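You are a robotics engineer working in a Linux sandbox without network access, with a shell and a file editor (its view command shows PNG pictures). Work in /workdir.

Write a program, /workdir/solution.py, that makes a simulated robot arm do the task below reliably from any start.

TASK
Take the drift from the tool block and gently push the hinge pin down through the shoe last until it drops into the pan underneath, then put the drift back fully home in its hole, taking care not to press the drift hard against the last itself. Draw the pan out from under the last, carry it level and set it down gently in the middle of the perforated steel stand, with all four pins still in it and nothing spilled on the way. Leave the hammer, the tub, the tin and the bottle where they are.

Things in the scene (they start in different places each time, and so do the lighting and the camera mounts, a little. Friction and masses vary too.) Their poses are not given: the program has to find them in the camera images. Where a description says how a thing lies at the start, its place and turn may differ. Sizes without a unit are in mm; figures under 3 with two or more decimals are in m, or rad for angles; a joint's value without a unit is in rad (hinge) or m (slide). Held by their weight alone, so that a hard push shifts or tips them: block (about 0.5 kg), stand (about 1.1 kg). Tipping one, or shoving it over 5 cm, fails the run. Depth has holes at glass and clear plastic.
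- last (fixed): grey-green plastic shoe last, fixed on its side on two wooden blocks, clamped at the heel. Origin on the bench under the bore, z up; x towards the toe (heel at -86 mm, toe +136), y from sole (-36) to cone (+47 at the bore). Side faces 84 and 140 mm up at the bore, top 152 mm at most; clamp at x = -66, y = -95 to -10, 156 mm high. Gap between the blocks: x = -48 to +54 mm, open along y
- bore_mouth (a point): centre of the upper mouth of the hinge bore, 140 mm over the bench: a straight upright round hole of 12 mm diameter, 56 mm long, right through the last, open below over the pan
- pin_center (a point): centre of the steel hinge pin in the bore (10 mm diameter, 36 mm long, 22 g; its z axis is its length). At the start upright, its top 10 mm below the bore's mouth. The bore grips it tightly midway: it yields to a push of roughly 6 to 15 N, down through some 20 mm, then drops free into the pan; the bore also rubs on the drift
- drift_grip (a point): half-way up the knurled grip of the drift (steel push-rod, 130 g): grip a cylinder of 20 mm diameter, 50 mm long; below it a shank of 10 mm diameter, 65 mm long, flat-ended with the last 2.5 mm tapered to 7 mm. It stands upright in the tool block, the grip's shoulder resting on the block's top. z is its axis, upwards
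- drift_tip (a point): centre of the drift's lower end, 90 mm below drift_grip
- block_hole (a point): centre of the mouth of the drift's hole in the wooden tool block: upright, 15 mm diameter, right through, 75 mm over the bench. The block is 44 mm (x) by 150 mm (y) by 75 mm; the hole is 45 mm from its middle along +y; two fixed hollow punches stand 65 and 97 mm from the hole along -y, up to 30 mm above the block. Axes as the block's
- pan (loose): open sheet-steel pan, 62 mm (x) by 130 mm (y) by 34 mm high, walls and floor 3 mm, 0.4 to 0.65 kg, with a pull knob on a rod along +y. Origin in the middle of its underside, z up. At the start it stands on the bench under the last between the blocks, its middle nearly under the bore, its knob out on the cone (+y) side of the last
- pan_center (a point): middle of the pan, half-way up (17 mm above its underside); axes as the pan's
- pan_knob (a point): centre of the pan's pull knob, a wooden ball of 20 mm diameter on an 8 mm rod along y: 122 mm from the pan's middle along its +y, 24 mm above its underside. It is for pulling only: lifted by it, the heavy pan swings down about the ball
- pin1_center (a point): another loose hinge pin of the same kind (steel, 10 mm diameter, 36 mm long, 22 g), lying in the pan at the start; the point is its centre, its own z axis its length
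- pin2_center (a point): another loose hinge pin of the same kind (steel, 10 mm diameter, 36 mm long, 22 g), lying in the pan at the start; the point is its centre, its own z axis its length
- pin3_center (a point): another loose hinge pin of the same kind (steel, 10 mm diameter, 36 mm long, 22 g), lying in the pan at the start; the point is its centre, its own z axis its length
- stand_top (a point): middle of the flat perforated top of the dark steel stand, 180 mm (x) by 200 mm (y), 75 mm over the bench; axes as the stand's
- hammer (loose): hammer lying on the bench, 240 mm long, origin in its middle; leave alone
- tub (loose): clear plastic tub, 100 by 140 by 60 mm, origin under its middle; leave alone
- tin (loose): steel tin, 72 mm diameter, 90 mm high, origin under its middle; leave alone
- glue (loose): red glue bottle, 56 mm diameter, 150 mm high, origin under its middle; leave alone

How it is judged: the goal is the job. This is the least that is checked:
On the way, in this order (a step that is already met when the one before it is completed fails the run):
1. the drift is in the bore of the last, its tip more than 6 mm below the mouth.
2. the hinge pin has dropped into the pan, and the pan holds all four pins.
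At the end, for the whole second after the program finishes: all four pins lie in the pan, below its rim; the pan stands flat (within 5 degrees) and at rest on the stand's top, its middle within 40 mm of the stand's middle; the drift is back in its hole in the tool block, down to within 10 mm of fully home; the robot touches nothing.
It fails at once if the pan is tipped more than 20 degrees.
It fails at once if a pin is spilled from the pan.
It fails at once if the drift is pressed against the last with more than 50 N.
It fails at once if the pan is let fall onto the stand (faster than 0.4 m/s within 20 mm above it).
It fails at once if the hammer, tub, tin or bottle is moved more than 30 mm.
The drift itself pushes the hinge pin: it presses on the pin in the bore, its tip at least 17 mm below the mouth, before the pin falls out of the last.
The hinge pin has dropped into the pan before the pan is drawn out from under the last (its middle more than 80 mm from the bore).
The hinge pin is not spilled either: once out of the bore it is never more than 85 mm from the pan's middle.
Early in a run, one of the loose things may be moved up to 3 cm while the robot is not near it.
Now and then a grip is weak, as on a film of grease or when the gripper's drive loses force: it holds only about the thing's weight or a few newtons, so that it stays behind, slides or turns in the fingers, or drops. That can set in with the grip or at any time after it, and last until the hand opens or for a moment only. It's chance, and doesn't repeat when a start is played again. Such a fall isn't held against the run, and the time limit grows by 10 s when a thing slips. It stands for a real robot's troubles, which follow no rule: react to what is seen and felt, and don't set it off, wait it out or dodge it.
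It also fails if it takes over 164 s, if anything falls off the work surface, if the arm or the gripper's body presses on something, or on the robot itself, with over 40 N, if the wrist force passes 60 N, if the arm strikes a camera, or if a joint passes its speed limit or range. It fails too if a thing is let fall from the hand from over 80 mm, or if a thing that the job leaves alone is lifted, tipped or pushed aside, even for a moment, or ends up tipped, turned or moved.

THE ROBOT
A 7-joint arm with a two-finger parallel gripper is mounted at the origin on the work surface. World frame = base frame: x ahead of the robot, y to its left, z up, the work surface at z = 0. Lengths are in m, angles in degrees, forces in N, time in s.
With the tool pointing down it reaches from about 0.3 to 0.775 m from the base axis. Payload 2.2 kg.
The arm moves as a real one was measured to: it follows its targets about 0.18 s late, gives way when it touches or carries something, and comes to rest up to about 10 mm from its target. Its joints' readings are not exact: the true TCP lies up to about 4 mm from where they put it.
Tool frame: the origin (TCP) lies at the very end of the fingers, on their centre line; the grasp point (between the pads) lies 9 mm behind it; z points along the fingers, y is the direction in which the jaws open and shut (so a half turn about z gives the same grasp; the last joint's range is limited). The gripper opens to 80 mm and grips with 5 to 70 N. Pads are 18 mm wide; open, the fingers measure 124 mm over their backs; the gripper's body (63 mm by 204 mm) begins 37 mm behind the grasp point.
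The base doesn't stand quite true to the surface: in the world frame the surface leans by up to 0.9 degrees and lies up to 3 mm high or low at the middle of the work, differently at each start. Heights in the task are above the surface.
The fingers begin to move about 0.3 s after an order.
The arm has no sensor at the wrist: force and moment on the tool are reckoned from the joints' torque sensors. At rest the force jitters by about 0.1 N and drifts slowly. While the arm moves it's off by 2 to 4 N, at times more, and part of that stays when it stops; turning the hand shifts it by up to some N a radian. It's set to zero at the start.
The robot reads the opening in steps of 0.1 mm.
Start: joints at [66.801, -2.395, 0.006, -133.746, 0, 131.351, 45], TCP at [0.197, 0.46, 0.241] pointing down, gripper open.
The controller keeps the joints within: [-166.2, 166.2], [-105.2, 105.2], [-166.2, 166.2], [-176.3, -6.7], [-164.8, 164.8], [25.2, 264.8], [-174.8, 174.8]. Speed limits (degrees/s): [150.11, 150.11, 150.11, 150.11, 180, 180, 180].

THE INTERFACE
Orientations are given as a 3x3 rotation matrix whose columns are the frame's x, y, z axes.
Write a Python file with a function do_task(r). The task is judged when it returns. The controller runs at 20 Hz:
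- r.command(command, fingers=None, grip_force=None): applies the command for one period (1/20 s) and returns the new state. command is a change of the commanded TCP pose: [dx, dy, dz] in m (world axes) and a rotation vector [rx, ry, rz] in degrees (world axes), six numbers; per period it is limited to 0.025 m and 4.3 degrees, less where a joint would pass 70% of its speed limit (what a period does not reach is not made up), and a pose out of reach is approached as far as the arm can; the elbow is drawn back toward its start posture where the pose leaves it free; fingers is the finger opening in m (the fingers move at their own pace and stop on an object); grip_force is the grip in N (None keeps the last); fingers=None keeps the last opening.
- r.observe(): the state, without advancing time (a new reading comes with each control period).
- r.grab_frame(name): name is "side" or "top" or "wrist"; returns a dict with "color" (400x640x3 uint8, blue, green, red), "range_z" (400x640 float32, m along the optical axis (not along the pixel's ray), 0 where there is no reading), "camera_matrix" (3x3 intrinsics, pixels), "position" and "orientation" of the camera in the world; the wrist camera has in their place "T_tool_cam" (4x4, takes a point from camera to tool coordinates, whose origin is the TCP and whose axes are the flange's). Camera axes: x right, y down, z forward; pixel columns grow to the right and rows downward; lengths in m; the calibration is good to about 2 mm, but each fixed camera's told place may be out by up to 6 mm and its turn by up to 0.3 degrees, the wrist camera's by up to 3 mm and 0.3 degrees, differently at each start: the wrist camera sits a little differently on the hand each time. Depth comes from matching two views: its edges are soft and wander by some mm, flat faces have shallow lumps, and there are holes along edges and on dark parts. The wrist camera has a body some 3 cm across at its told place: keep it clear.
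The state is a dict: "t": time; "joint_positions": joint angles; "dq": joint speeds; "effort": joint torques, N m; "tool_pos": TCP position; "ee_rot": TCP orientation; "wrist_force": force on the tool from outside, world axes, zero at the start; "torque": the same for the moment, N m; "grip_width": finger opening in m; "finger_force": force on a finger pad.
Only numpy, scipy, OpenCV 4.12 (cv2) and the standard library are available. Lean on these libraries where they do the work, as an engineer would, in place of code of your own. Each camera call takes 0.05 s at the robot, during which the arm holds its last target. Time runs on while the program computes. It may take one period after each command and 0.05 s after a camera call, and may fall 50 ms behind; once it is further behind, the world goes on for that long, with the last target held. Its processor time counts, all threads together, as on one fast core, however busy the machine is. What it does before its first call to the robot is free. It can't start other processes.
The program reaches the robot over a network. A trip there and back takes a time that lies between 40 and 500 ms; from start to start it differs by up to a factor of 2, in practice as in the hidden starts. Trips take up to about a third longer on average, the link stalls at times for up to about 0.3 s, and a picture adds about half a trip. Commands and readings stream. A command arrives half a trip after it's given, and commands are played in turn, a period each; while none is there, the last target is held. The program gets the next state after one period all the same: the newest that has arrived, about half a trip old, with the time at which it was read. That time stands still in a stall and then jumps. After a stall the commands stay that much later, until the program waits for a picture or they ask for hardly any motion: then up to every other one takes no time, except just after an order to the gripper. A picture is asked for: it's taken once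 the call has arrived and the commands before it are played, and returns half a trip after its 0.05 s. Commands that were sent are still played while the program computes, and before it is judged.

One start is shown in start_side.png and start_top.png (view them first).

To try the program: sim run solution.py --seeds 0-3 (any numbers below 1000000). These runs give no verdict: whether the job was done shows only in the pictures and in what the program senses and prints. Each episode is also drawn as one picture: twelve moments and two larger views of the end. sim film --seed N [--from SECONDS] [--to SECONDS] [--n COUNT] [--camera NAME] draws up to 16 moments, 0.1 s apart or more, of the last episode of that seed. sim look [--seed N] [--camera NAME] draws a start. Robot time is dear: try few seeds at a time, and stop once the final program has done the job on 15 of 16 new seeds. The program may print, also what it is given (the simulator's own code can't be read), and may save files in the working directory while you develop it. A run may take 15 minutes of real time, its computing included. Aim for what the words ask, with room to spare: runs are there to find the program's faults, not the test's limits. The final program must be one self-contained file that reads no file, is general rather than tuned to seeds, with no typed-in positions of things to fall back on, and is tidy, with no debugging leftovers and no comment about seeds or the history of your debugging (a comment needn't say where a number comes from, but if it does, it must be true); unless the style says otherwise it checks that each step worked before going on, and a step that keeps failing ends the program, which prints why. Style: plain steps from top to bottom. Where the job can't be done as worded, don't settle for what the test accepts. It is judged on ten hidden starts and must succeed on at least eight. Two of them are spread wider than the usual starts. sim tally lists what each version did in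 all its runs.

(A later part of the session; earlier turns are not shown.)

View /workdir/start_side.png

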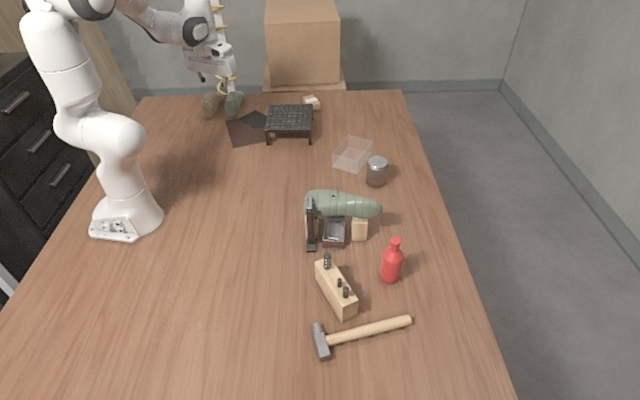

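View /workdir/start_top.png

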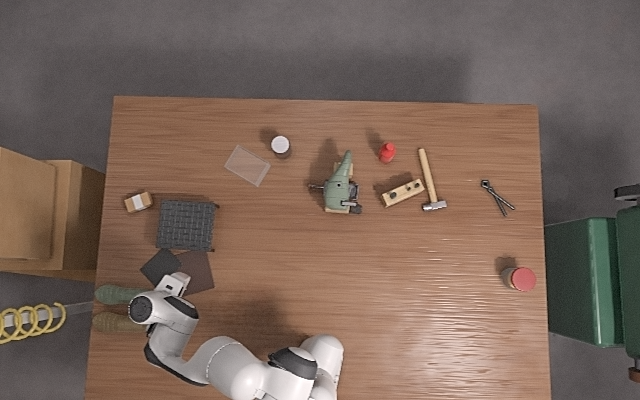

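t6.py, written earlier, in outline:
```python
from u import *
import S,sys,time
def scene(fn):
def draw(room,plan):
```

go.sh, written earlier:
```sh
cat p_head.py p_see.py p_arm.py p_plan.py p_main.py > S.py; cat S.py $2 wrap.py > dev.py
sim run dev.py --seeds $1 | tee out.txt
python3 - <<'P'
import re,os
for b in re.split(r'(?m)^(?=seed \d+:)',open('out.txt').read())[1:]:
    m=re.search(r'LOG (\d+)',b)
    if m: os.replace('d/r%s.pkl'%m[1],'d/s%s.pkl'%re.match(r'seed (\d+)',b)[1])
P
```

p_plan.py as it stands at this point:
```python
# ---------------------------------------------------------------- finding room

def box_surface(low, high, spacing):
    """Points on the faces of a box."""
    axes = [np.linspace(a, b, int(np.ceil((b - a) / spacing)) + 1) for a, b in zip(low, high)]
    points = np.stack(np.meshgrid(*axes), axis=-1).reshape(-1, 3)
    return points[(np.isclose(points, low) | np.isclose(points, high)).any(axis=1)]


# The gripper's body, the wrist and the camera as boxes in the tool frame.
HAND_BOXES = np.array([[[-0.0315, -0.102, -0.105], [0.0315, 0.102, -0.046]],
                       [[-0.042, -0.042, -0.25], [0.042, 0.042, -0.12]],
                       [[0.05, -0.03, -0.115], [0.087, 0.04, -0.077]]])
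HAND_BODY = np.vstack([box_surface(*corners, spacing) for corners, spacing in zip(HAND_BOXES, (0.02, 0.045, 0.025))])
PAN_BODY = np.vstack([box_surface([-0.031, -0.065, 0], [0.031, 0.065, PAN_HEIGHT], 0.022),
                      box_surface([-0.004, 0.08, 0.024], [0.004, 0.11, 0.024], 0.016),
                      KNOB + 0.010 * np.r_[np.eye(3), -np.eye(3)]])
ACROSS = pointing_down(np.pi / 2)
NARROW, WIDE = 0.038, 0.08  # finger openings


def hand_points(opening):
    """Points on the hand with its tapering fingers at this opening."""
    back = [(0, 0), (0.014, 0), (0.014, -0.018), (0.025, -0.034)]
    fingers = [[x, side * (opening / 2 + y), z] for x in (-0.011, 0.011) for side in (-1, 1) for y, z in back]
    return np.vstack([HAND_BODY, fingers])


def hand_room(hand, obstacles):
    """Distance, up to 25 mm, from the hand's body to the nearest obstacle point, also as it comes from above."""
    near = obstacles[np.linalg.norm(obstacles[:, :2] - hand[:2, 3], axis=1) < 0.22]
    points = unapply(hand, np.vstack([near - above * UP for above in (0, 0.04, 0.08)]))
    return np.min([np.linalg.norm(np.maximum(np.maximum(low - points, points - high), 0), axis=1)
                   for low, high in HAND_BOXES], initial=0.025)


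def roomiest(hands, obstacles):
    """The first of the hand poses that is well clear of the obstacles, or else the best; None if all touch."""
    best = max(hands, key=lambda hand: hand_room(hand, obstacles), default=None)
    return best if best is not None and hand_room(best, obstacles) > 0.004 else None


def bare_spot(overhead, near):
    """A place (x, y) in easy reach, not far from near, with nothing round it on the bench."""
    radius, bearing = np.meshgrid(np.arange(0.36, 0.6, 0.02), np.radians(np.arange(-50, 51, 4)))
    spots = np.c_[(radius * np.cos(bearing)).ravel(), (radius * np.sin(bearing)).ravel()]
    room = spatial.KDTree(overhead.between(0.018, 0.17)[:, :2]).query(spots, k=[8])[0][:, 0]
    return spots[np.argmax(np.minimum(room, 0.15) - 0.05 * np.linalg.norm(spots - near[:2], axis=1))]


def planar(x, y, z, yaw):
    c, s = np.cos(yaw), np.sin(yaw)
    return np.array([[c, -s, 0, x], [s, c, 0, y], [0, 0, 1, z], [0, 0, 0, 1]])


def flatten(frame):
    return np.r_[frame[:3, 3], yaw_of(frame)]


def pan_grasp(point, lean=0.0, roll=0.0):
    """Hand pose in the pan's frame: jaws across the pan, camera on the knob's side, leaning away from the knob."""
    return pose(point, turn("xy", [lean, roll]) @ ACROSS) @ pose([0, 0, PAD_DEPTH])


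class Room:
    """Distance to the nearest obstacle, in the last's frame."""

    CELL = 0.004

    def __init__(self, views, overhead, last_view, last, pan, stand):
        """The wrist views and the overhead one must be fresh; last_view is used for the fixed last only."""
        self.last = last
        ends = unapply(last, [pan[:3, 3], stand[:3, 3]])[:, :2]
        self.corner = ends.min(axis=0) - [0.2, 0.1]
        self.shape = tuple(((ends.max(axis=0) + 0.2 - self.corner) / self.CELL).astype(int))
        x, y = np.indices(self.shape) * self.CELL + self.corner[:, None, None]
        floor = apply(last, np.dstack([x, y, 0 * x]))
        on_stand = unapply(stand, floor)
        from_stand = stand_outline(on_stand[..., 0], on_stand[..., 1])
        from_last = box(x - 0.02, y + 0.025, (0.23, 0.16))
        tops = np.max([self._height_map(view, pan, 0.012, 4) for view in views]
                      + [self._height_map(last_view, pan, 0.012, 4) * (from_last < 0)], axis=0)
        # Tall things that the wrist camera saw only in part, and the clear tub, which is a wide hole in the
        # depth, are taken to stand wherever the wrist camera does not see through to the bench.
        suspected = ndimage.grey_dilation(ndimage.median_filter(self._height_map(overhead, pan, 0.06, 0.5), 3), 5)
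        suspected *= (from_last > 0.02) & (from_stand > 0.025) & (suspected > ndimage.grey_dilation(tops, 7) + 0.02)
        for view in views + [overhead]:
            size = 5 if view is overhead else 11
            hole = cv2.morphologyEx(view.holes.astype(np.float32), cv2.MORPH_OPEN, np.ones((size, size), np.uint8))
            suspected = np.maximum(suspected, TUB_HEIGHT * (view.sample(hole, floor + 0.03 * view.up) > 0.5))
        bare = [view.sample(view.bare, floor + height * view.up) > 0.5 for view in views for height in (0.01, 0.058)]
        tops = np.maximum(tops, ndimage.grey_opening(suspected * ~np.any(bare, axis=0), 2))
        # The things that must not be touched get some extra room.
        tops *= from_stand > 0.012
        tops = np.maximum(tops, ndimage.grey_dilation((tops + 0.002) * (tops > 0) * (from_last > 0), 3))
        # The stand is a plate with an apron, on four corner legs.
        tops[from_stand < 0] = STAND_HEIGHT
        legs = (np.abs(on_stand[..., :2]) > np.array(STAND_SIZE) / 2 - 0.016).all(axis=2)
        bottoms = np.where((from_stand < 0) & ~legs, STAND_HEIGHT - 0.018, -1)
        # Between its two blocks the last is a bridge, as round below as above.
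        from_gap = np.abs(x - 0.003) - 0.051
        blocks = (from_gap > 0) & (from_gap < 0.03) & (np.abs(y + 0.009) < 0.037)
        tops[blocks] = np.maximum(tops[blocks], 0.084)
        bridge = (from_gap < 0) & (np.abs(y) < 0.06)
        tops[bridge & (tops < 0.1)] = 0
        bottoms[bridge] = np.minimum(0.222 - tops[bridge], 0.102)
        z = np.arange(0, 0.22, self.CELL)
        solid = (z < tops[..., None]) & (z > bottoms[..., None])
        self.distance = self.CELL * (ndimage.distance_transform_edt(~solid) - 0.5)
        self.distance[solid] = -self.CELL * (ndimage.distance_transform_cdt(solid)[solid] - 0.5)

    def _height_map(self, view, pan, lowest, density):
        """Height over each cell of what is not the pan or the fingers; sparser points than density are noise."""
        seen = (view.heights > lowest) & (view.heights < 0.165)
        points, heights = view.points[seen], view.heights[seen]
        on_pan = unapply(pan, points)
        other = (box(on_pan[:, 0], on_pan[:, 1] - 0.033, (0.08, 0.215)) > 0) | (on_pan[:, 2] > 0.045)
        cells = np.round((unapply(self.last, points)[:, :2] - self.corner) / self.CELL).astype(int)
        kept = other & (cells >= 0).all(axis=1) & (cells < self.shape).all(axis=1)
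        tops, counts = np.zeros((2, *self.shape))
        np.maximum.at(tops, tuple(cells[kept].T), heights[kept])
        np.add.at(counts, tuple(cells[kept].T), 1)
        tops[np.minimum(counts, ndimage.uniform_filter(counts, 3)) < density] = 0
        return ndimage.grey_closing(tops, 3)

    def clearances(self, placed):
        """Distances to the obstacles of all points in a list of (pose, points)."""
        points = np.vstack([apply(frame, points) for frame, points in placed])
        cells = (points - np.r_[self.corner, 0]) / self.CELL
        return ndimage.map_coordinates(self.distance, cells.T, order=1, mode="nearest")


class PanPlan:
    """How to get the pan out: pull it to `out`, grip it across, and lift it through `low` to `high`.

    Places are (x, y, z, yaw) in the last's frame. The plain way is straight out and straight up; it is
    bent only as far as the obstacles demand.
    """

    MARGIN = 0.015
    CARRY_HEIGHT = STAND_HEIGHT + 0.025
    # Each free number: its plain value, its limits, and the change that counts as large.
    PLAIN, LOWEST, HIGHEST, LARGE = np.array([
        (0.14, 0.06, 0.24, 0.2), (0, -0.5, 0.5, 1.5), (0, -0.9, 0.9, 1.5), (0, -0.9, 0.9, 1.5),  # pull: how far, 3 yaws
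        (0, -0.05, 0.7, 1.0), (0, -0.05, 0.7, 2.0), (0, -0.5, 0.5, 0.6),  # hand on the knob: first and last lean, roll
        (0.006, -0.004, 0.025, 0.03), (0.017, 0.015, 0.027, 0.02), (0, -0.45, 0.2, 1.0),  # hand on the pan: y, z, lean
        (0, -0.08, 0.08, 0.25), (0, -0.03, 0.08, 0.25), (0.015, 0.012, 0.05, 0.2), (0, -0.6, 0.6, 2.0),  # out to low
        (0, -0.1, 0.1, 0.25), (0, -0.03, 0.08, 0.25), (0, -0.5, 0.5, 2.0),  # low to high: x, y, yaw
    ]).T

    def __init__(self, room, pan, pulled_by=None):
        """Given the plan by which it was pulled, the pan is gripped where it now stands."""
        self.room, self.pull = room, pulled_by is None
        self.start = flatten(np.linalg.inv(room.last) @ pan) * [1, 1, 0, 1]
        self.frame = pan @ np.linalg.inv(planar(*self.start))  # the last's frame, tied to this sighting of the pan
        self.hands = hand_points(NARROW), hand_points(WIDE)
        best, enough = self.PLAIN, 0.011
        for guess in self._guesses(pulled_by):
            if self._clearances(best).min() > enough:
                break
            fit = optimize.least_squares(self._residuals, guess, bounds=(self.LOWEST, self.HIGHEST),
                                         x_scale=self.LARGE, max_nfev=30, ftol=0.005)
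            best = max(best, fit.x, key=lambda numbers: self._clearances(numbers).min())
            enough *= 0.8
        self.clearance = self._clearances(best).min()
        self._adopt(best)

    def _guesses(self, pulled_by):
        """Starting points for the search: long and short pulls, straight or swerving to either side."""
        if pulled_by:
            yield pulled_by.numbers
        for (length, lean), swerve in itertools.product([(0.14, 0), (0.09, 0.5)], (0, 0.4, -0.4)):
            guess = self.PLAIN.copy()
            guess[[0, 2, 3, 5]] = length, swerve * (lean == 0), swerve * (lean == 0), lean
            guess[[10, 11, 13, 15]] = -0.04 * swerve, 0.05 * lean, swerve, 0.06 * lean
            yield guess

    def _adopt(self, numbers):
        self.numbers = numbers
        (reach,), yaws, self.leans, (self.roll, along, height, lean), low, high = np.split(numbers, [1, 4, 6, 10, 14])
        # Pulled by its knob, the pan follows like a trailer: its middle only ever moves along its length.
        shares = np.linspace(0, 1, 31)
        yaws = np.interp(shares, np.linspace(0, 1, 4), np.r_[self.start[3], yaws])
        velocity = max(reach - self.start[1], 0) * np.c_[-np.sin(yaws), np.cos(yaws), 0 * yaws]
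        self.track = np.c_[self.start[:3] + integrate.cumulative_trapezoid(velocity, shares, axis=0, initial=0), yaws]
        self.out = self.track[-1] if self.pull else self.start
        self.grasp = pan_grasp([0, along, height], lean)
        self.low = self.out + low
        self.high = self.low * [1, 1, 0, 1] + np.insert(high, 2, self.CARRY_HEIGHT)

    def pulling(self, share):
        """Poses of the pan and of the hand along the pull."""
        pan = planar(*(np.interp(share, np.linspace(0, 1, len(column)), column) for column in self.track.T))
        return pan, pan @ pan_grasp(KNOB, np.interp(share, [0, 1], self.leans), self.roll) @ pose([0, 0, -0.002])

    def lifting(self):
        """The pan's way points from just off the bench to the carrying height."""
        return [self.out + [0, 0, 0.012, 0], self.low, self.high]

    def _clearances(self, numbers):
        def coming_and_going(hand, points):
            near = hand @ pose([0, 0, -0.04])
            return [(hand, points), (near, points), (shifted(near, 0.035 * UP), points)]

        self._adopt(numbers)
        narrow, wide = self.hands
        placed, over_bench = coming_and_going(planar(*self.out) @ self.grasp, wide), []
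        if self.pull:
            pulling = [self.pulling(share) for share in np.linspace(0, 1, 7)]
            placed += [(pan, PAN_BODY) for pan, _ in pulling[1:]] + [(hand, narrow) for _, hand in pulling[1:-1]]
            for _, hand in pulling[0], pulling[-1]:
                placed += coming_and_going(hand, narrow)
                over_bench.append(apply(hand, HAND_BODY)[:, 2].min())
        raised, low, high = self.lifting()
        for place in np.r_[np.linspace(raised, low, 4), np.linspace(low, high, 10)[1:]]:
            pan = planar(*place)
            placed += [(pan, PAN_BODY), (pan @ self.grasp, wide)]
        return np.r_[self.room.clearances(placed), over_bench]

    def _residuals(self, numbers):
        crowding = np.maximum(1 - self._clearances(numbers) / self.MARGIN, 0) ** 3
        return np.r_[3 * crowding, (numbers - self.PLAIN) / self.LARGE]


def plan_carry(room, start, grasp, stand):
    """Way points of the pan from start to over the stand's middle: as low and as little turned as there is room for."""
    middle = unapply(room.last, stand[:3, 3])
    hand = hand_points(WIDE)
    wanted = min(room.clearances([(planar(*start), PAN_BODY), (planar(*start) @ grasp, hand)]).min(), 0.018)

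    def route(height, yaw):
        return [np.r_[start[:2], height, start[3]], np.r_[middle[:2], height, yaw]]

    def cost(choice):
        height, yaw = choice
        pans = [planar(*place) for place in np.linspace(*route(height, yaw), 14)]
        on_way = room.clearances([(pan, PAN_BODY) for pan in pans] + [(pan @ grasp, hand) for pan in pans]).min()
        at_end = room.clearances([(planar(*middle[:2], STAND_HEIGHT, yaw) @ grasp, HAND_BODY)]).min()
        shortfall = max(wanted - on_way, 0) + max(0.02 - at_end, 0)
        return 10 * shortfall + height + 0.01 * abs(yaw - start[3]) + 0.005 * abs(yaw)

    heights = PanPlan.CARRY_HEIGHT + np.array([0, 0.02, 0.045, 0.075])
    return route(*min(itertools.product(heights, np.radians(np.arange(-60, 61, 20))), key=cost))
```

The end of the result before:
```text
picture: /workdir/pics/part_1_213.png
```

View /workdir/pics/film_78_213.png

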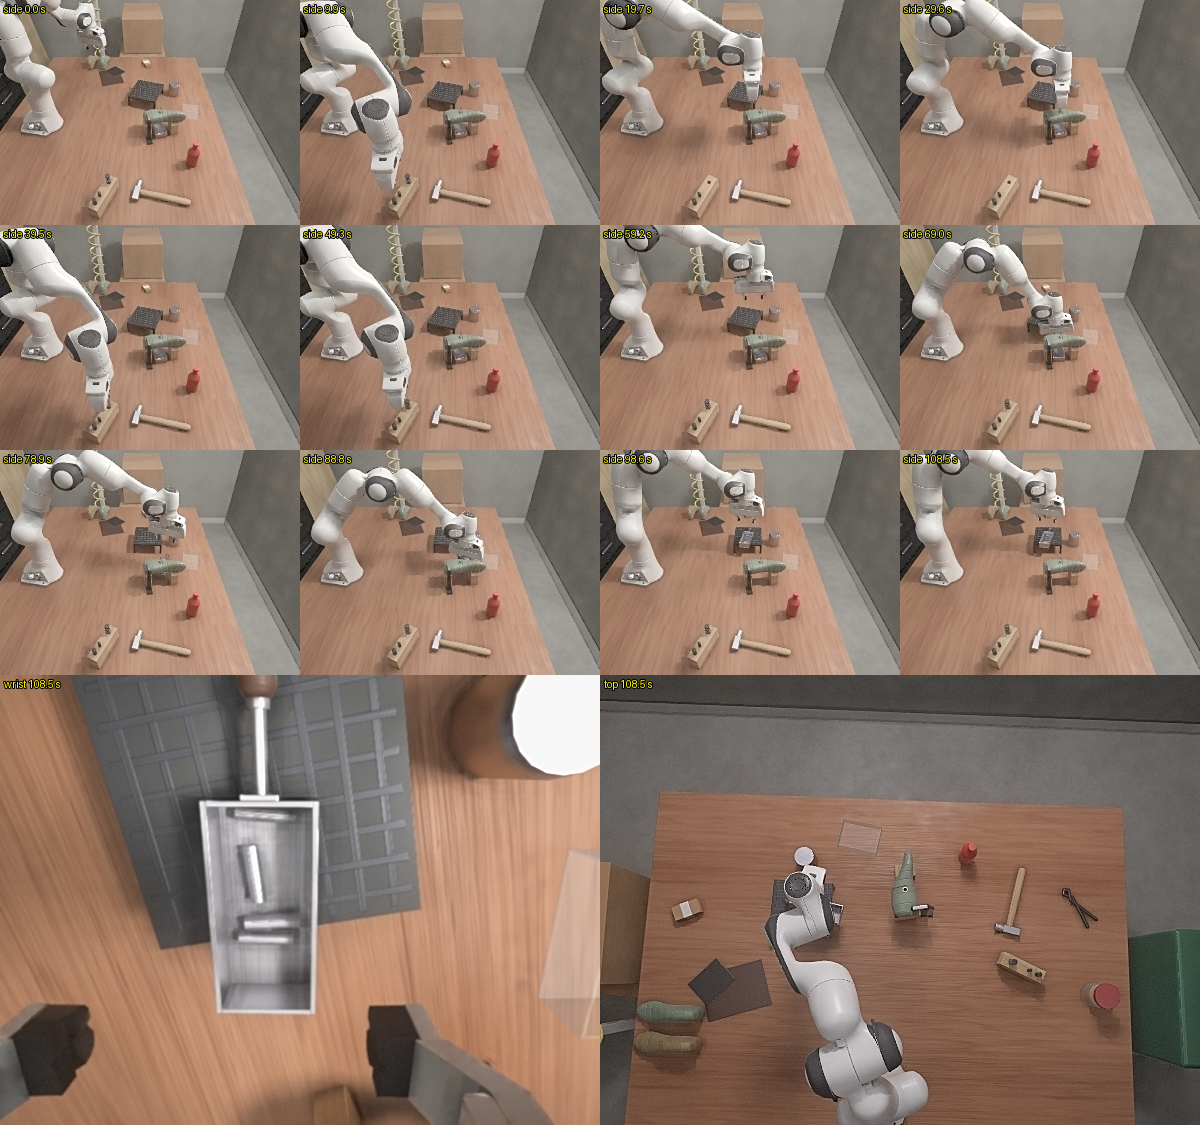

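```bash
cd /workdir && sim film --seed 213 --from 64 --to 79 --n 16 --camera wrist; sim film --seed 213 --from 64 --to 79 --n 16 --camera side; bash go.sh 213 | tail -16; python3 t6.py s213
```

View /workdir/pics/part_2_213.png

View /workdir/a.png

```text
picture: /workdir/pics/part_2_213.png
picture: /workdir/pics/part_3_213.png
    [27.1]    . measure 0.4 [-2.2 -0.6 81.1] 0.7
    [31.2]    . measure 0.7 [-4.  -0.6 81.8] 1.8
    [31.2]    . push_pin 45.5
    [31.2] The hinge pin is pushed out.
    [33.0]    . measure 0.5 [-4.9 -0.3 81.2] 2.3
    [33.9]    . choose_yaw 0
    [37.8]    . measure 0.0 [-5.1 -0.3 81.2] 2.5
    [37.8]    . find_mouth [0.3 0.2 0.9]
    [42.5]    . settle [ 0.   0.  -0.9]
    [44.9]    . measure 0.2 [-4.9 -0.1 81.1] 2.3
    [50.9] The drift is back home.
    [58.2]    . __init__ [0.0014 0.0072 0.     0.028 ] -3.1 out [ 0.0307  0.0951  0.     -0.4898] [-0.05   0.008] -0.08 low [ 0.0867  0.1175  0.0468 -0.8013] high [ 0.014   0.1535  0.1    -0.8493] [0.0051 0.0158] 0.06
    [58.2] Stopped: there is no room to get the pan out.
    LOG 4943666097921
seed 213 drawn, picture: /workdir/pics/film_87_213.png
1 run
s213 6.8 -3.1 [ 0.0307  0.0951  0.     -0.4898] [-0.05   0.008] -0.08380607279972405 [0.0051 0.0158] 0.059784900521128316 [ 0.0867  0.1175  0.0468 -0.8013] [ 0.014   0.1535  0.1    -0.8493] 8.003534625133582
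```

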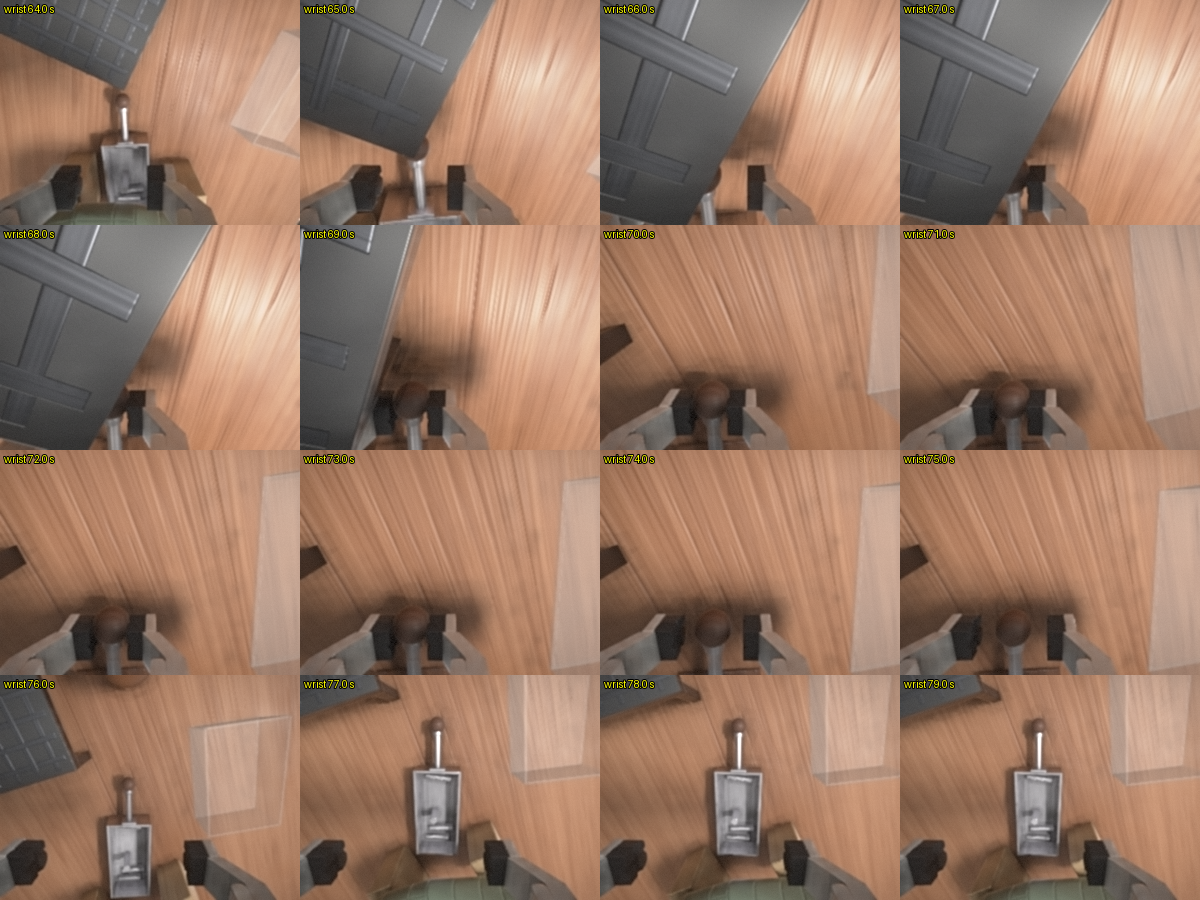

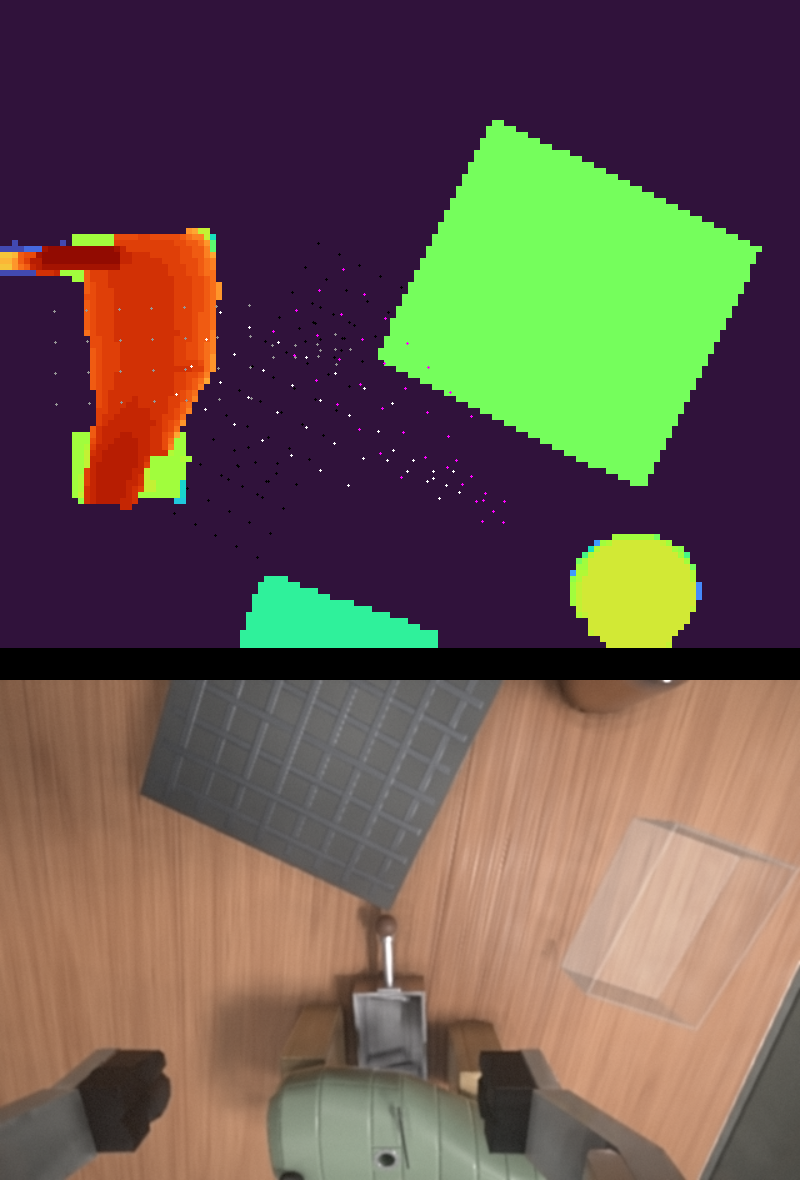

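```bash
cd /workdir && cp p_plan.py p_plan.bak && cp p_main.py p_main.bak && python3 - <<'E'
s=open('p_plan.py').read()
def rep(a,b):
    global s
    assert s.count(a)==1,a
    s=s.replace(a,b)
rep('''        floor = apply(last, np.dstack([x, y, 0 * x]))
''','''        floor = self.floor = apply(last, np.dstack([x, y, 0 * x]))
''')
rep('''        # The stand is a plate with an apron, on four corner legs.
        tops[from_stand < 0] = STAND_HEIGHT
        legs = (np.abs(on_stand[..., :2]) > np.array(STAND_SIZE) / 2 - 0.016).all(axis=2)
        bottoms = np.where((from_stand < 0) & ~legs, STAND_HEIGHT - 0.018, -1)
''','')
rep('''        bottoms[bridge] = np.minimum(0.222 - tops[bridge], 0.102)
        z = np.arange(0, 0.22, self.CELL)
        solid = (z < tops[..., None]) & (z > bottoms[..., None])
''','''        bottoms = np.where(bridge, np.minimum(0.222 - tops, 0.102), -1)
        self.things = (self.LEVELS < tops[..., None]) & (self.LEVELS > bottoms[..., None])
        self.place_stand(stand)

    def place_stand(self, stand):
        """Put the stand, a plate with an apron on four corner legs, among the other things."""
        self.stand = stand
        inset = np.array(STAND_SIZE) / 2 - np.abs(unapply(stand, self.floor)[..., :2])
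        plate, legs = (inset > 0).all(axis=2, keepdims=True), (inset < 0.016).all(axis=2, keepdims=True)
        solid = self.things | plate & (self.LEVELS < STAND_HEIGHT) & (legs | (self.LEVELS > STAND_HEIGHT - 0.018))
''')
rep('''    CELL = 0.004
''','''    CELL = 0.004
    LEVELS = np.arange(0, 0.22, CELL)
''')
open('p_plan.py','w').write(s)
E
cat p_head.py p_see.py p_arm.py p_plan.py p_main.py > S.py; cp S.py S0.py
cat > t11.py <<'E'
# synthetic stand placements; dense check of true penetration into the stand
import sys,importlib,time,numpy as np,pickle
from multiprocessing import Pool
M=importlib.import_module(sys.argv[1]); sys.modules['S']=M
import t6
S=M
def dense(open_):
    B=np.vstack([S.box_surface(*c,.004) for c in S.HAND_BOXES[[0,2]]])
    F=[[x,s*(open_/2+np.interp(-z,[0,.018,.034,.046],[.014,.014,.025,.025])*k),z] for x in(-.011,0,.011) for s in(-1,1) for z in np.linspace(0,-.046,12) for k in(0,1)]
    return np.vstack([B,F])
DN,DW,DP=dense(.02),dense(.062),np.vstack([S.box_surface([-.031,-.065,0],[.031,.065,.034],.005),S.PAN_BODY])
def true(room,plan,stand):
    st=np.linalg.inv(room.last)@stand
    def d(T,P):
        q=S.unapply(st,S.apply(T,P));a=np.abs(q[:,:2])
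        def sd(v): return np.linalg.norm(np.maximum(v,0),axis=1)+np.minimum(v.max(1),0)
        return min(sd(np.c_[a-[.09,.1],np.abs(q[:,2]+.009)-.009]).min(),sd(np.c_[np.abs(a-[.082,.092])-.008,q[:,2]]).min())
    o=[]
    for s in np.linspace(0,1,40):
        p,h=plan.pulling(s);o+=[d(p,DP),d(h,DN)]
    a,b,c=plan.lifting()
    for pl in np.r_[np.linspace(a,b,10),np.linspace(b,c,20)]:
        p=S.planar(*pl);o+=[d(p,DP),d(p@plan.grasp,DW)]
    return min(o)
room,pan,stand0,pv=t6.scene('d/s213.pkl')
def job(k):
    if k==0: stand=stand0
    else:
        g=np.random.default_rng(k);yaw=g.uniform(-.45,.45);x=g.uniform(-.13,0);gap=g.uniform(.028,.085)
        kn=S.unapply(room.last,S.apply(pan,S.KNOB))
        for y in np.arange(.2,.4,.001):
            T=S.planar(x,y,.075,yaw);q=np.abs(S.unapply(T,kn)[:2])-[.09,.1]
            if np.linalg.norm(np.maximum(q,0))>gap:break
        stand=room.last@T
    room.place_stand(stand);T=np.linalg.inv(room.last)@stand;q=np.abs(S.unapply(stand,S.apply(pan,S.KNOB))[:2])-[.09,.1]
    t=time.process_time();P=S.PanPlan(room,pan);t=time.process_time()-t
    return 'gap %3.0f x %4.0f yaw %5.2f | t %4.1f plan %5.1f true %5.1f'%(np.linalg.norm(np.maximum(q,0))*1e3,T[0,3]*1e3,S.yaw_of(T),t,P.clearance*1e3,true(room,P,stand)*1e3)+' '+' '.join('%.2f'%v for v in P.numbers[:12])+' k%d'%k
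if __name__=='__main__':
    print('\n'.join(sorted(Pool().map(job,range(24),1))))
E
nproc; OMP_NUM_THREADS=1 OPENBLAS_NUM_THREADS=1 python3 t11.py S0
```

```text
4
gap  26 x  -33 yaw -0.45 | t  7.0 plan  -3.1 true  -9.0 0.10 -0.19 -0.55 -0.49 -0.05 0.01 -0.08 0.00 0.02 0.06 0.06 0.02 k0
gap  34 x  -74 yaw  0.06 | t  7.3 plan  -4.8 true  -9.0 0.11 -0.04 -0.84 -0.48 -0.05 -0.05 -0.08 -0.00 0.02 0.07 0.03 0.06 k16
gap  34 x -104 yaw -0.12 | t  4.5 plan   7.1 true   7.9 0.09 -0.18 -0.18 -0.16 0.26 -0.03 0.38 0.00 0.02 -0.05 0.01 0.03 k22
gap  35 x  -70 yaw -0.20 | t  5.8 plan  -2.7 true  -9.0 0.10 -0.12 -0.65 -0.49 -0.05 0.00 -0.07 0.00 0.03 0.04 0.01 0.02 k20
gap  36 x  -47 yaw  0.17 | t  7.0 plan  -4.4 true  -9.0 0.14 -0.34 -0.69 -0.21 -0.05 0.02 -0.08 -0.00 0.02 0.20 0.03 0.02 k23
gap  37 x   -6 yaw  0.01 | t  6.8 plan  -3.8 true  -8.9 0.06 -0.23 -0.09 0.05 0.33 0.70 0.06 0.02 0.03 -0.14 0.00 0.01 k1
gap  39 x   -7 yaw -0.22 | t  8.2 plan  -4.3 true  -6.8 0.06 0.12 -0.02 -0.02 0.28 0.70 -0.13 0.02 0.03 -0.17 -0.02 0.02 k12
gap  44 x  -10 yaw -0.07 | t  6.7 plan  -3.6 true  -5.9 0.06 -0.13 0.06 -0.06 0.29 0.68 0.01 0.02 0.03 -0.14 0.01 0.03 k19
gap  44 x  -37 yaw -0.09 | t  7.8 plan  -2.9 true  -6.9 0.06 0.03 0.05 0.03 0.30 0.68 0.10 0.02 0.03 -0.18 -0.02 0.02 k18
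gap  47 x   -2 yaw -0.16 | t  6.7 plan  -0.5 true  -1.1 0.06 0.27 0.33 0.12 0.03 0.60 -0.33 0.02 0.03 -0.19 -0.02 0.03 k8
gap  48 x  -24 yaw  0.17 | t  8.5 plan  -2.0 true  -4.7 0.06 -0.19 -0.25 0.01 0.23 0.69 0.28 0.02 0.03 -0.14 -0.00 0.00 k15
gap  50 x  -85 yaw  0.03 | t  6.6 plan  -2.7 true  -7.1 0.06 0.29 -0.04 0.12 0.30 0.69 0.33 0.02 0.03 -0.10 0.05 0.08 k6
gap  58 x  -25 yaw  0.27 | t  6.4 plan   6.5 true   6.2 0.06 -0.12 -0.15 -0.02 0.08 0.65 0.26 0.02 0.03 -0.13 0.02 0.01 k5
gap  60 x -109 yaw  0.31 | t  5.8 plan  -2.0 true  -6.2 0.07 -0.18 0.15 -0.16 0.23 0.66 0.29 0.01 0.02 -0.19 0.02 0.04 k17
gap  63 x  -65 yaw -0.33 | t  6.2 plan  -1.7 true  -8.9 0.11 -0.11 -0.46 -0.61 -0.03 -0.01 -0.07 0.01 0.02 0.10 0.02 0.03 k11
gap  63 x  -93 yaw  0.33 | t  6.1 plan   9.6 true   4.6 0.06 -0.08 -0.11 -0.11 0.00 0.57 0.28 0.01 0.02 -0.25 0.04 0.05 k9
gap  69 x  -51 yaw  0.25 | t  4.9 plan   9.7 true   8.2 0.07 -0.09 -0.11 -0.11 0.05 0.62 0.25 0.01 0.02 -0.21 0.02 0.02 k21
gap  69 x  -83 yaw  0.30 | t  8.7 plan  10.4 true   7.1 0.07 -0.09 -0.12 -0.13 0.00 0.56 0.27 0.01 0.02 -0.20 0.02 0.02 k14
gap  73 x  -13 yaw  0.11 | t  1.7 plan   9.1 true   8.6 0.07 -0.06 -0.01 -0.01 0.01 0.67 0.14 0.01 0.02 -0.26 0.02 0.01 k7
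gap  74 x  -91 yaw -0.21 | t  5.3 plan   1.6 true  -6.0 0.09 -0.22 -0.31 -0.10 0.20 0.70 0.24 0.02 0.02 -0.21 -0.05 0.01 k2
gap  74 x  -99 yaw -0.37 | t  4.0 plan  10.1 true   4.1 0.07 -0.07 -0.07 -0.06 0.00 0.54 0.26 0.01 0.02 -0.18 0.00 0.04 k3
gap  75 x  -19 yaw  0.33 | t  4.7 plan  10.3 true   7.9 0.07 -0.10 -0.13 -0.16 0.02 0.54 0.28 0.01 0.02 -0.15 0.02 0.02 k13
gap  76 x -103 yaw  0.41 | t  6.9 plan  10.7 true   8.5 0.07 -0.09 -0.12 -0.11 0.00 0.48 0.27 0.01 0.02 -0.18 0.02 0.03 k10
gap  84 x  -64 yaw  0.40 | t  5.0 plan  10.6 true   8.6 0.07 -0.09 -0.11 -0.12 0.00 0.42 0.25 0.01 0.02 -0.14 0.02 0.03 k4
```

```bash
cd /workdir && python3 - <<'E'
s=open('p_plan.py').read()
def rep(a,b):
    global s
    assert s.count(a)==1,a
    s=s.replace(a,b)
rep('''        (0.14, 0.06, 0.24, 0.2), (0, -0.5, 0.5, 1.5), (0, -0.9, 0.9, 1.5), (0, -0.9, 0.9, 1.5),  # pull: how far, 3 yaws
''','''        (0.14, 0.06, 0.24, 0.2), (0, -0.4, 0.4, 0.8),  # pull: how far, and a first swing on the spot
        (0, -0.6, 0.6, 1.5), (0, -0.9, 0.9, 1.5), (0, -0.9, 0.9, 1.5),  # pull: yaw after each third of the way
''')
a=s.index('        """Starting points for the search'); b=s.index('        self.out = self.track')
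s=s[:a]+'''        """Starting points for the search: long and short pulls, straight or swerving round something."""
        if pulled_by:
            yield pulled_by.numbers
        for swerve, (length, lean) in itertools.product((0, -0.4, 0.4), [(0.14, 0), (0.09, 0.5)]):
            guess = self.PLAIN.copy()
            guess[[0, 6, 7]] = length, lean, -swerve
            guess[1:5] = swerve * np.array([0.4, 0.7, 1, 1.2])
            guess[[11, 12, 14, 16]] = -0.04 * swerve, 0.05 * lean, 0.5 * swerve, 0.06 * lean
            yield guess

    def _adopt(self, numbers):
        self.numbers = numbers
        (reach, swung), yaws, self.leans, (self.roll,), on_pan, low, high = np.split(numbers, [2, 5, 7, 8, 11, 15])
        # Pulled by its knob, the pan follows like a trailer: its middle only ever moves along its length.
        shares = np.linspace(0, 1, 31)
        yaws = np.interp(shares, np.linspace(0, 1, 4), np.r_[self.start[3] + swung, yaws])
        velocity = max(reach - self.start[1], 0.001) * np.c_[-np.sin(yaws), np.cos(yaws), 0 * yaws]
        middles = self.start[:3] + integrate.cumulative_trapezoid(velocity, shares, axis=0, initial=0)
        self.track = np.vstack([self.start, np.c_[middles, yaws]])
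        steps = np.linalg.norm(np.diff(self.track, axis=0) * [1, 1, 1, KNOB[1]], axis=1)
        self.travel = np.r_[0, np.cumsum(steps)]  # of the knob
'''+s[b:]
rep('''pan_grasp([0, along, height], lean)''','''pan_grasp([0, *on_pan[:2]], on_pan[2])''')
rep('''np.interp(share, np.linspace(0, 1, len(column)), column)''','''np.interp(share * self.travel[-1], self.travel, column)''')
rep('''np.linspace(0, 1, 7)]
            placed''','''np.linspace(0, 1, 9)]
            placed''')
rep('''HAND_BODY = np.vstack([box_surface(*corners, spacing) for corners, spacing in zip(HAND_BOXES, (0.02, 0.045, 0.025))])
''','''# Points on them; the body's leading lower edge has more, so that no sharp corner fits between.
HAND_BODY = np.vstack([*(box_surface(*corners, spacing) for corners, spacing in zip(HAND_BOXES, (0.02, 0.045, 0.025))),
                       np.linspace(HAND_BOXES[0, 1] * [1, -1, 1], HAND_BOXES[0, 1], 35)])
''')
open('p_plan.py','w').write(s)
E
cat p_head.py p_see.py p_arm.py p_plan.py p_main.py > S.py; OMP_NUM_THREADS=1 OPENBLAS_NUM_THREADS=1 python3 t11.py S
```

```text
gap  26 x  -33 yaw -0.45 | t  6.3 plan   1.5 true  -4.8 0.06 -0.25 -0.28 -0.30 -0.31 0.32 0.16 0.28 0.02 0.03 -0.19 0.03 k0
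gap  34 x  -74 yaw  0.06 | t  7.9 plan  -2.4 true  -2.1 0.07 0.09 -0.31 -0.35 -0.32 0.36 0.09 0.30 0.02 0.03 -0.15 0.03 k16
gap  34 x -104 yaw -0.12 | t  4.4 plan   9.8 true   7.4 0.06 -0.15 -0.11 -0.13 -0.13 0.22 0.07 0.40 0.01 0.02 -0.34 0.01 k22
gap  35 x  -70 yaw -0.20 | t  4.6 plan   4.9 true   1.6 0.06 -0.20 -0.25 -0.26 -0.26 0.30 0.07 0.29 0.02 0.02 -0.32 0.03 k20
gap  36 x  -47 yaw  0.17 | t  7.2 plan  -5.6 true  -9.0 0.13 0.09 -0.50 -0.44 -0.08 -0.05 -0.04 -0.09 -0.00 0.03 0.20 -0.05 k23
gap  37 x   -6 yaw  0.01 | t 10.3 plan  -5.7 true  -7.3 0.06 -0.33 -0.05 -0.31 -0.33 0.15 0.66 0.30 0.02 0.03 -0.08 0.06 k1
gap  39 x   -7 yaw -0.22 | t 10.0 plan  -4.4 true  -7.0 0.15 -0.06 0.60 0.90 0.55 0.23 -0.05 -0.50 -0.00 0.02 0.20 -0.01 k12
gap  44 x  -10 yaw -0.07 | t 10.0 plan  -3.0 true  -7.0 0.06 -0.31 -0.07 -0.33 -0.25 0.04 0.68 0.24 0.02 0.03 -0.11 0.05 k19
gap  44 x  -37 yaw -0.09 | t 11.5 plan  -2.9 true  -6.4 0.06 -0.34 0.18 0.02 0.01 0.03 0.67 0.08 0.02 0.03 -0.13 -0.01 k18
gap  47 x   -2 yaw -0.16 | t  7.4 plan  -4.8 true  -7.0 0.07 -0.34 -0.08 -0.35 -0.32 0.12 0.69 0.22 0.02 0.03 -0.12 0.05 k8
gap  48 x  -24 yaw  0.17 | t  9.7 plan   2.4 true   3.3 0.06 -0.21 -0.11 -0.23 -0.25 0.13 0.64 0.31 0.02 0.03 -0.12 0.05 k15
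gap  50 x  -85 yaw  0.03 | t  7.7 plan   3.0 true   0.2 0.06 -0.21 -0.18 -0.30 -0.29 0.28 0.27 0.26 0.02 0.02 -0.29 0.02 k6
gap  58 x  -25 yaw  0.27 | t  4.1 plan   8.6 true   7.4 0.06 -0.13 -0.14 -0.18 -0.17 0.08 0.59 0.29 0.02 0.02 -0.18 0.02 k5
gap  60 x -109 yaw  0.31 | t  4.4 plan   6.4 true   2.6 0.10 -0.10 -0.23 -0.30 -0.25 0.27 -0.05 0.30 0.00 0.02 0.06 0.01 k17
gap  63 x  -65 yaw -0.33 | t  3.5 plan   9.9 true   6.6 0.08 -0.10 -0.13 -0.20 -0.19 0.06 0.18 0.38 0.01 0.02 -0.10 0.01 k11
gap  63 x  -93 yaw  0.33 | t  4.3 plan   4.6 true   5.4 0.06 -0.17 -0.16 -0.22 -0.30 0.16 0.35 0.24 0.02 0.02 -0.32 0.03 k9
gap  69 x  -51 yaw  0.25 | t  4.0 plan  10.0 true   8.2 0.07 -0.03 -0.10 -0.12 -0.11 0.04 0.64 0.24 0.01 0.02 -0.21 0.02 k21
gap  69 x  -83 yaw  0.30 | t  6.1 plan   1.8 true   1.3 0.08 -0.24 0.03 -0.28 -0.35 0.28 0.46 0.30 0.01 0.02 -0.03 0.03 k14
gap  73 x  -13 yaw  0.11 | t  3.5 plan  10.1 true   8.0 0.07 -0.02 -0.08 -0.09 -0.10 0.01 0.65 0.18 0.01 0.02 -0.20 0.02 k7
gap  74 x  -91 yaw -0.21 | t  2.4 plan  10.9 true   6.3 0.07 -0.02 -0.09 -0.11 -0.12 0.01 0.66 0.20 0.01 0.02 -0.14 0.01 k2
gap  74 x  -99 yaw -0.37 | t  2.4 plan  10.0 true   4.1 0.07 -0.01 -0.07 -0.07 -0.06 0.00 0.53 0.25 0.01 0.02 -0.18 0.00 k3
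gap  75 x  -19 yaw  0.33 | t  4.0 plan  10.8 true   8.1 0.07 -0.03 -0.10 -0.13 -0.17 0.02 0.54 0.28 0.01 0.02 -0.16 0.03 k13
gap  76 x -103 yaw  0.41 | t  4.2 plan   6.2 true   1.9 0.10 -0.15 -0.14 -0.30 -0.31 0.29 0.04 0.30 0.01 0.02 0.01 0.01 k10
gap  84 x  -64 yaw  0.40 | t  3.3 plan  10.4 true   8.5 0.07 -0.02 -0.09 -0.11 -0.13 0.00 0.45 0.25 0.01 0.02 -0.14 0.02 k4
```

```bash
cd /workdir && cat > t12.py <<'E'
import sys; sys.argv=['','S']
from t11 import *
import cProfile,pstats
cProfile.run('P=S.PanPlan(room,pan)','/tmp/p');pstats.Stats('/tmp/p').sort_stats('cumtime').print_stats(16)
print(P.numbers.round(3),len(P._clearances(P.numbers)))
st=np.linalg.inv(room.last)@stand0
def d(T,Pt):
    q=S.unapply(st,S.apply(T,Pt));a=np.abs(q[:,:2])
    def sd(v): return np.linalg.norm(np.maximum(v,0),axis=1)+np.minimum(v.max(1),0)
    v=np.minimum(sd(np.c_[a-[.09,.1],np.abs(q[:,2]+.009)-.009]),sd(np.c_[np.abs(a-[.082,.092])-.008,q[:,2]]));return round(v.min()*1e3,1),(Pt[v.argmin()]*1e3).round()
for s in np.linspace(0,1,9):
    p,h=P.pulling(s);print(s,d(p,DP),d(h,DN))
a,b,c=P.lifting()
for pl in np.r_[np.linspace(a,b,4),np.linspace(b,c,8)]:
    p=S.planar(*pl);print(pl.round(3),d(p,DP),d(p@P.grasp,DW))
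E
OMP_NUM_THREADS=1 python3 t12.py | cut -c1-150
```

```text
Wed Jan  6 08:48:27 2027    /tmp/p

         2375766 function calls (2375618 primitive calls) in 7.620 seconds

   Ordered by: cumulative time
   List reduced from 260 to 16 due to restriction <16>

   ncalls  tottime  percall  cumtime  percall filename:lineno(function)
        1    0.000    0.000    7.620    7.620 {built-in method builtins.exec}
        1    0.000    0.000    7.620    7.620 <string>:1(<module>)
        1    0.000    0.000    7.620    7.620 /workdir/S.py:756(__init__)
     1683    0.638    0.000    6.834    0.004 /workdir/S.py:829(_residuals)
     1702    0.183    0.000    6.216    0.004 /workdir/S.py:809(_clearances)


[ 0.06  -0.254 -0.28  -0.297 -0.311  0.323  0.159  0.281  0.025  0.027 -0.185  0.025  0.035  0.036 -0.211  0.041  0.065 -0.136] 10479
0.0 (np.float64(16.8), array([  0., 132.,  24.])) (np.float64(8.0), array([ 32.,  -6., -46.]))
0.125 (np.float64(16.5), array([  0., 132.,  24.])) (np.float64(7.2), array([ 32., -22., -46.]))
0.25 (np.float64(23.7), array([  0., 132.,  24.])) (np.float64(5.0), array([ 32., -34., -46.]))
0.375 (np.float64(29.9), array([-10., 122.,  24.])) (np.float64(2.3), array([ 32., -46., -46.]))
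0.5 (np.float64(27.1), array([-10., 122.,  24.])) (np.float64(0.8), array([ 20., -50., -46.]))
0.625 (np.float64(27.6), array([-10., 122.,  24.])) (np.float64(-0.8), array([ 12., -54., -46.]))
0.75 (np.float64(27.1), array([-10., 122.,  24.])) (np.float64(-2.3), array([  4., -54., -46.]))
0.875 (np.float64(28.6), array([-10., 122.,  24.])) (np.float64(-3.2), array([-12., -58., -46.]))
1.0 (np.float64(25.5), array([-31.,  65.,   0.])) (np.float64(-4.7), array([-20., -58., -46.]))
[ 0.016  0.058  0.012 -0.311] (np.float64(25.5), array([-31.,  65.,   0.])) (np.float64(12.7), array([ 87., -30., -77.]))
[ 0.025  0.069  0.02  -0.381] (np.float64(20.8), array([-31.,  65.,   0.])) (np.float64(8.5), array([ 32., -50., -50.]))
[ 0.033  0.081  0.028 -0.451] (np.float64(27.2), array([-31.,  65.,   0.])) (np.float64(6.9), array([ 32., -62., -46.]))
[ 0.042  0.092  0.036 -0.522] (np.float64(32.6), array([-31.,  35.,   0.])) (np.float64(10.6), array([ 11., -56., -33.]))
[ 0.042  0.092  0.036 -0.522] (np.float64(32.6), array([-31.,  35.,   0.])) (np.float64(10.6), array([ 11., -56., -33.]))
[ 0.047  0.102  0.045 -0.541] (np.float64(33.5), array([-31.,  22.,   0.])) (np.float64(17.5), array([ 11., -53., -29.]))
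[ 0.053  0.111  0.054 -0.561] (np.float64(34.0), array([-31.,  10.,   0.])) (np.float64(20.2), array([-11., -45.,   0.]))
[ 0.059  0.12   0.063 -0.58 ] (np.float64(34.1), array([-31.,   0.,   0.])) (np.float64(22.3), array([-11., -45.,   0.]))
[ 0.065  0.13   0.073 -0.6  ] (np.float64(33.7), array([-31., -15.,   0.])) (np.float64(27.2), array([-11., -45.,   0.]))
[ 0.071  0.139  0.082 -0.619] (np.float64(32.9), array([-31., -25.,   0.])) (np.float64(34.0), array([-11., -45.,   0.]))
[ 0.077  0.148  0.091 -0.639] (np.float64(33.7), array([-31., -40.,   0.])) (np.float64(41.5), array([ 11., -45.,   0.]))
[ 0.083  0.158  0.1   -0.658] (np.float64(36.4), array([-31., -50.,   0.])) (np.float64(49.4), array([ 11., -45.,   0.]))
```

```bash
cd /workdir && python3 - <<'E'
s=open('p_plan.py').read()
def rep(a,b):
    global s
    assert s.count(a)==1,a
    s=s.replace(a,b)
rep('''# Points on them; the body's leading lower edge has more, so that no sharp corner fits between.
HAND_BODY = np.vstack([*(box_surface(*corners, spacing) for corners, spacing in zip(HAND_BOXES, (0.02, 0.045, 0.025))),
                       np.linspace(HAND_BOXES[0, 1] * [1, -1, 1], HAND_BOXES[0, 1], 35)])
''','''HAND_BODY = np.vstack([box_surface(*corners, spacing) for corners, spacing in zip(HAND_BOXES, (0.02, 0.045, 0.025))])
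''')
rep('''        self.stand = stand
''','''        self.stand = stand
        self.spikes = unapply(self.last, apply(stand, STAND_CORNERS))
''')
rep('''ACROSS = pointing''','''STAND_CORNERS = np.array([[x, y, 0] for x in (-0.5, 0.5) for y in (-0.5, 0.5)]) * [*STAND_SIZE, 0]
ACROSS = pointing''')
rep('''        return ndimage.map_coordinates(self.distance, cells.T, order=1, mode="nearest")
''','''        return ndimage.map_coordinates(self.distance, cells.T, order=1, mode="nearest")

    def spike_clearances(self, hands):
        """Distances from the gripper's body to the stand's corners, which would fit between the body's points."""
        hands, (low, high) = np.array(hands), HAND_BOXES[0]
        spikes = (self.spikes - hands[:, None, :3, 3]) @ hands[:, :3, :3]
        outside = np.maximum(low - spikes, spikes - high).reshape(-1, 3)
        return np.linalg.norm(np.maximum(outside, 0), axis=1) + np.minimum(outside.max(axis=1), 0)
''')
rep('''        return np.r_[self.room.clearances(placed), over_bench]
''','''        spikes = self.room.spike_clearances([frame for frame, points in placed if points is not PAN_BODY])
        return np.r_[self.room.clearances(placed), np.tile(spikes, 3), over_bench]
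''')
rep('''        for swerve, (length, lean) in itertools.product((0, -0.4, 0.4), [(0.14, 0), (0.09, 0.5)]):
''','''        for swerve, (length, lean) in itertools.product((0, -0.3, 0.3), [(0.14, 0), (0.08, 0.5)]):
''')
open('p_plan.py','w').write(s)
E
cat p_head.py p_see.py p_arm.py p_plan.py p_main.py > S.py; OMP_NUM_THREADS=1 OPENBLAS_NUM_THREADS=1 python3 t11.py S
```

```text
gap  26 x  -33 yaw -0.45 | t  6.5 plan  -1.4 true  -3.6 0.07 -0.28 -0.30 -0.30 -0.30 0.35 -0.05 0.32 0.01 0.03 -0.15 0.00 k0
gap  34 x  -74 yaw  0.06 | t  6.4 plan  -1.2 true   0.1 0.06 -0.30 -0.29 -0.32 -0.31 0.36 -0.04 0.32 0.02 0.03 -0.15 0.01 k16
gap  34 x -104 yaw -0.12 | t  4.3 plan   9.1 true   9.5 0.10 -0.13 -0.17 -0.20 -0.12 0.28 -0.05 0.40 0.00 0.02 0.03 0.00 k22
gap  35 x  -70 yaw -0.20 | t  6.8 plan   2.9 true   5.9 0.09 -0.18 -0.22 -0.23 -0.22 0.30 -0.05 0.41 0.01 0.02 -0.05 0.02 k20
gap  36 x  -47 yaw  0.17 | t  5.8 plan  -6.0 true  -6.8 0.06 -0.29 -0.01 -0.29 -0.34 0.25 0.59 0.35 0.02 0.03 -0.15 0.05 k23
gap  37 x   -6 yaw  0.01 | t  5.8 plan  -5.7 true  -7.5 0.06 -0.33 -0.04 -0.31 -0.31 0.11 0.66 0.30 0.02 0.03 -0.05 0.00 k1
gap  39 x   -7 yaw -0.22 | t  8.8 plan  -4.8 true  -5.7 0.15 -0.00 0.58 0.84 0.64 0.19 -0.05 -0.50 -0.00 0.02 0.15 0.00 k12
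gap  44 x  -10 yaw -0.07 | t  7.1 plan  -3.8 true  -7.0 0.06 -0.29 -0.03 -0.32 -0.32 0.05 0.65 0.25 0.02 0.03 -0.15 0.05 k19
gap  44 x  -37 yaw -0.09 | t  5.5 plan  -4.2 true  -7.4 0.06 -0.33 -0.01 -0.29 -0.34 0.04 0.65 0.28 0.02 0.03 -0.18 0.01 k18
gap  47 x   -2 yaw -0.16 | t  6.4 plan  -2.7 true  -7.6 0.07 0.20 0.16 0.39 0.26 0.02 0.60 -0.36 0.02 0.03 -0.19 -0.00 k8
gap  48 x  -24 yaw  0.17 | t  7.1 plan  -2.8 true  -5.5 0.06 -0.21 -0.06 -0.22 -0.25 0.18 0.59 0.33 0.02 0.03 -0.12 0.04 k15
gap  50 x  -85 yaw  0.03 | t  6.1 plan   3.7 true   3.8 0.06 -0.20 -0.17 -0.28 -0.28 0.18 0.63 0.28 0.02 0.02 -0.33 0.01 k6
gap  58 x  -25 yaw  0.27 | t  3.9 plan   8.6 true   6.6 0.06 -0.13 -0.13 -0.18 -0.16 0.08 0.58 0.29 0.02 0.02 -0.17 0.02 k5
gap  60 x -109 yaw  0.31 | t  4.6 plan   7.2 true   6.3 0.06 -0.22 -0.09 -0.25 -0.26 0.04 0.53 0.29 0.02 0.02 -0.25 0.02 k17
gap  63 x  -65 yaw -0.33 | t  2.2 plan  10.3 true   8.6 0.10 -0.09 -0.16 -0.22 -0.22 0.12 0.01 0.40 0.01 0.02 0.00 0.01 k11
gap  63 x  -93 yaw  0.33 | t  6.6 plan   4.5 true   3.6 0.06 -0.17 -0.16 -0.22 -0.30 0.01 0.54 0.25 0.02 0.02 -0.27 0.03 k9
gap  69 x  -51 yaw  0.25 | t  3.3 plan  10.0 true   8.2 0.07 -0.02 -0.09 -0.11 -0.11 0.04 0.63 0.24 0.01 0.02 -0.21 0.02 k21
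gap  69 x  -83 yaw  0.30 | t  5.2 plan   1.5 true   0.7 0.08 -0.27 -0.14 -0.25 -0.32 0.24 0.51 0.28 0.01 0.02 -0.04 0.01 k14
gap  73 x  -13 yaw  0.11 | t  3.8 plan  10.1 true   7.2 0.07 -0.01 -0.05 -0.05 -0.09 0.01 0.67 0.16 0.01 0.02 -0.19 0.02 k7
gap  74 x  -91 yaw -0.21 | t  1.9 plan  10.4 true  10.6 0.06 -0.02 -0.09 -0.10 -0.11 0.00 0.66 0.14 0.01 0.02 -0.24 0.01 k2
gap  74 x  -99 yaw -0.37 | t  3.3 plan  11.5 true   8.7 0.12 -0.06 -0.14 -0.19 -0.17 0.05 0.04 0.30 0.01 0.02 0.00 0.00 k3
gap  75 x  -19 yaw  0.33 | t  2.2 plan  10.6 true  10.6 0.07 -0.01 -0.08 -0.10 -0.07 0.01 0.59 0.27 0.01 0.02 -0.20 0.02 k13
gap  76 x -103 yaw  0.41 | t  4.1 plan  11.0 true   8.3 0.07 -0.04 -0.11 -0.13 -0.14 0.00 0.45 0.27 0.01 0.02 -0.18 0.01 k10
gap  84 x  -64 yaw  0.40 | t  3.0 plan  10.1 true   8.2 0.07 -0.02 -0.09 -0.11 -0.05 0.00 0.56 0.22 0.01 0.02 -0.19 0.02 k4
```

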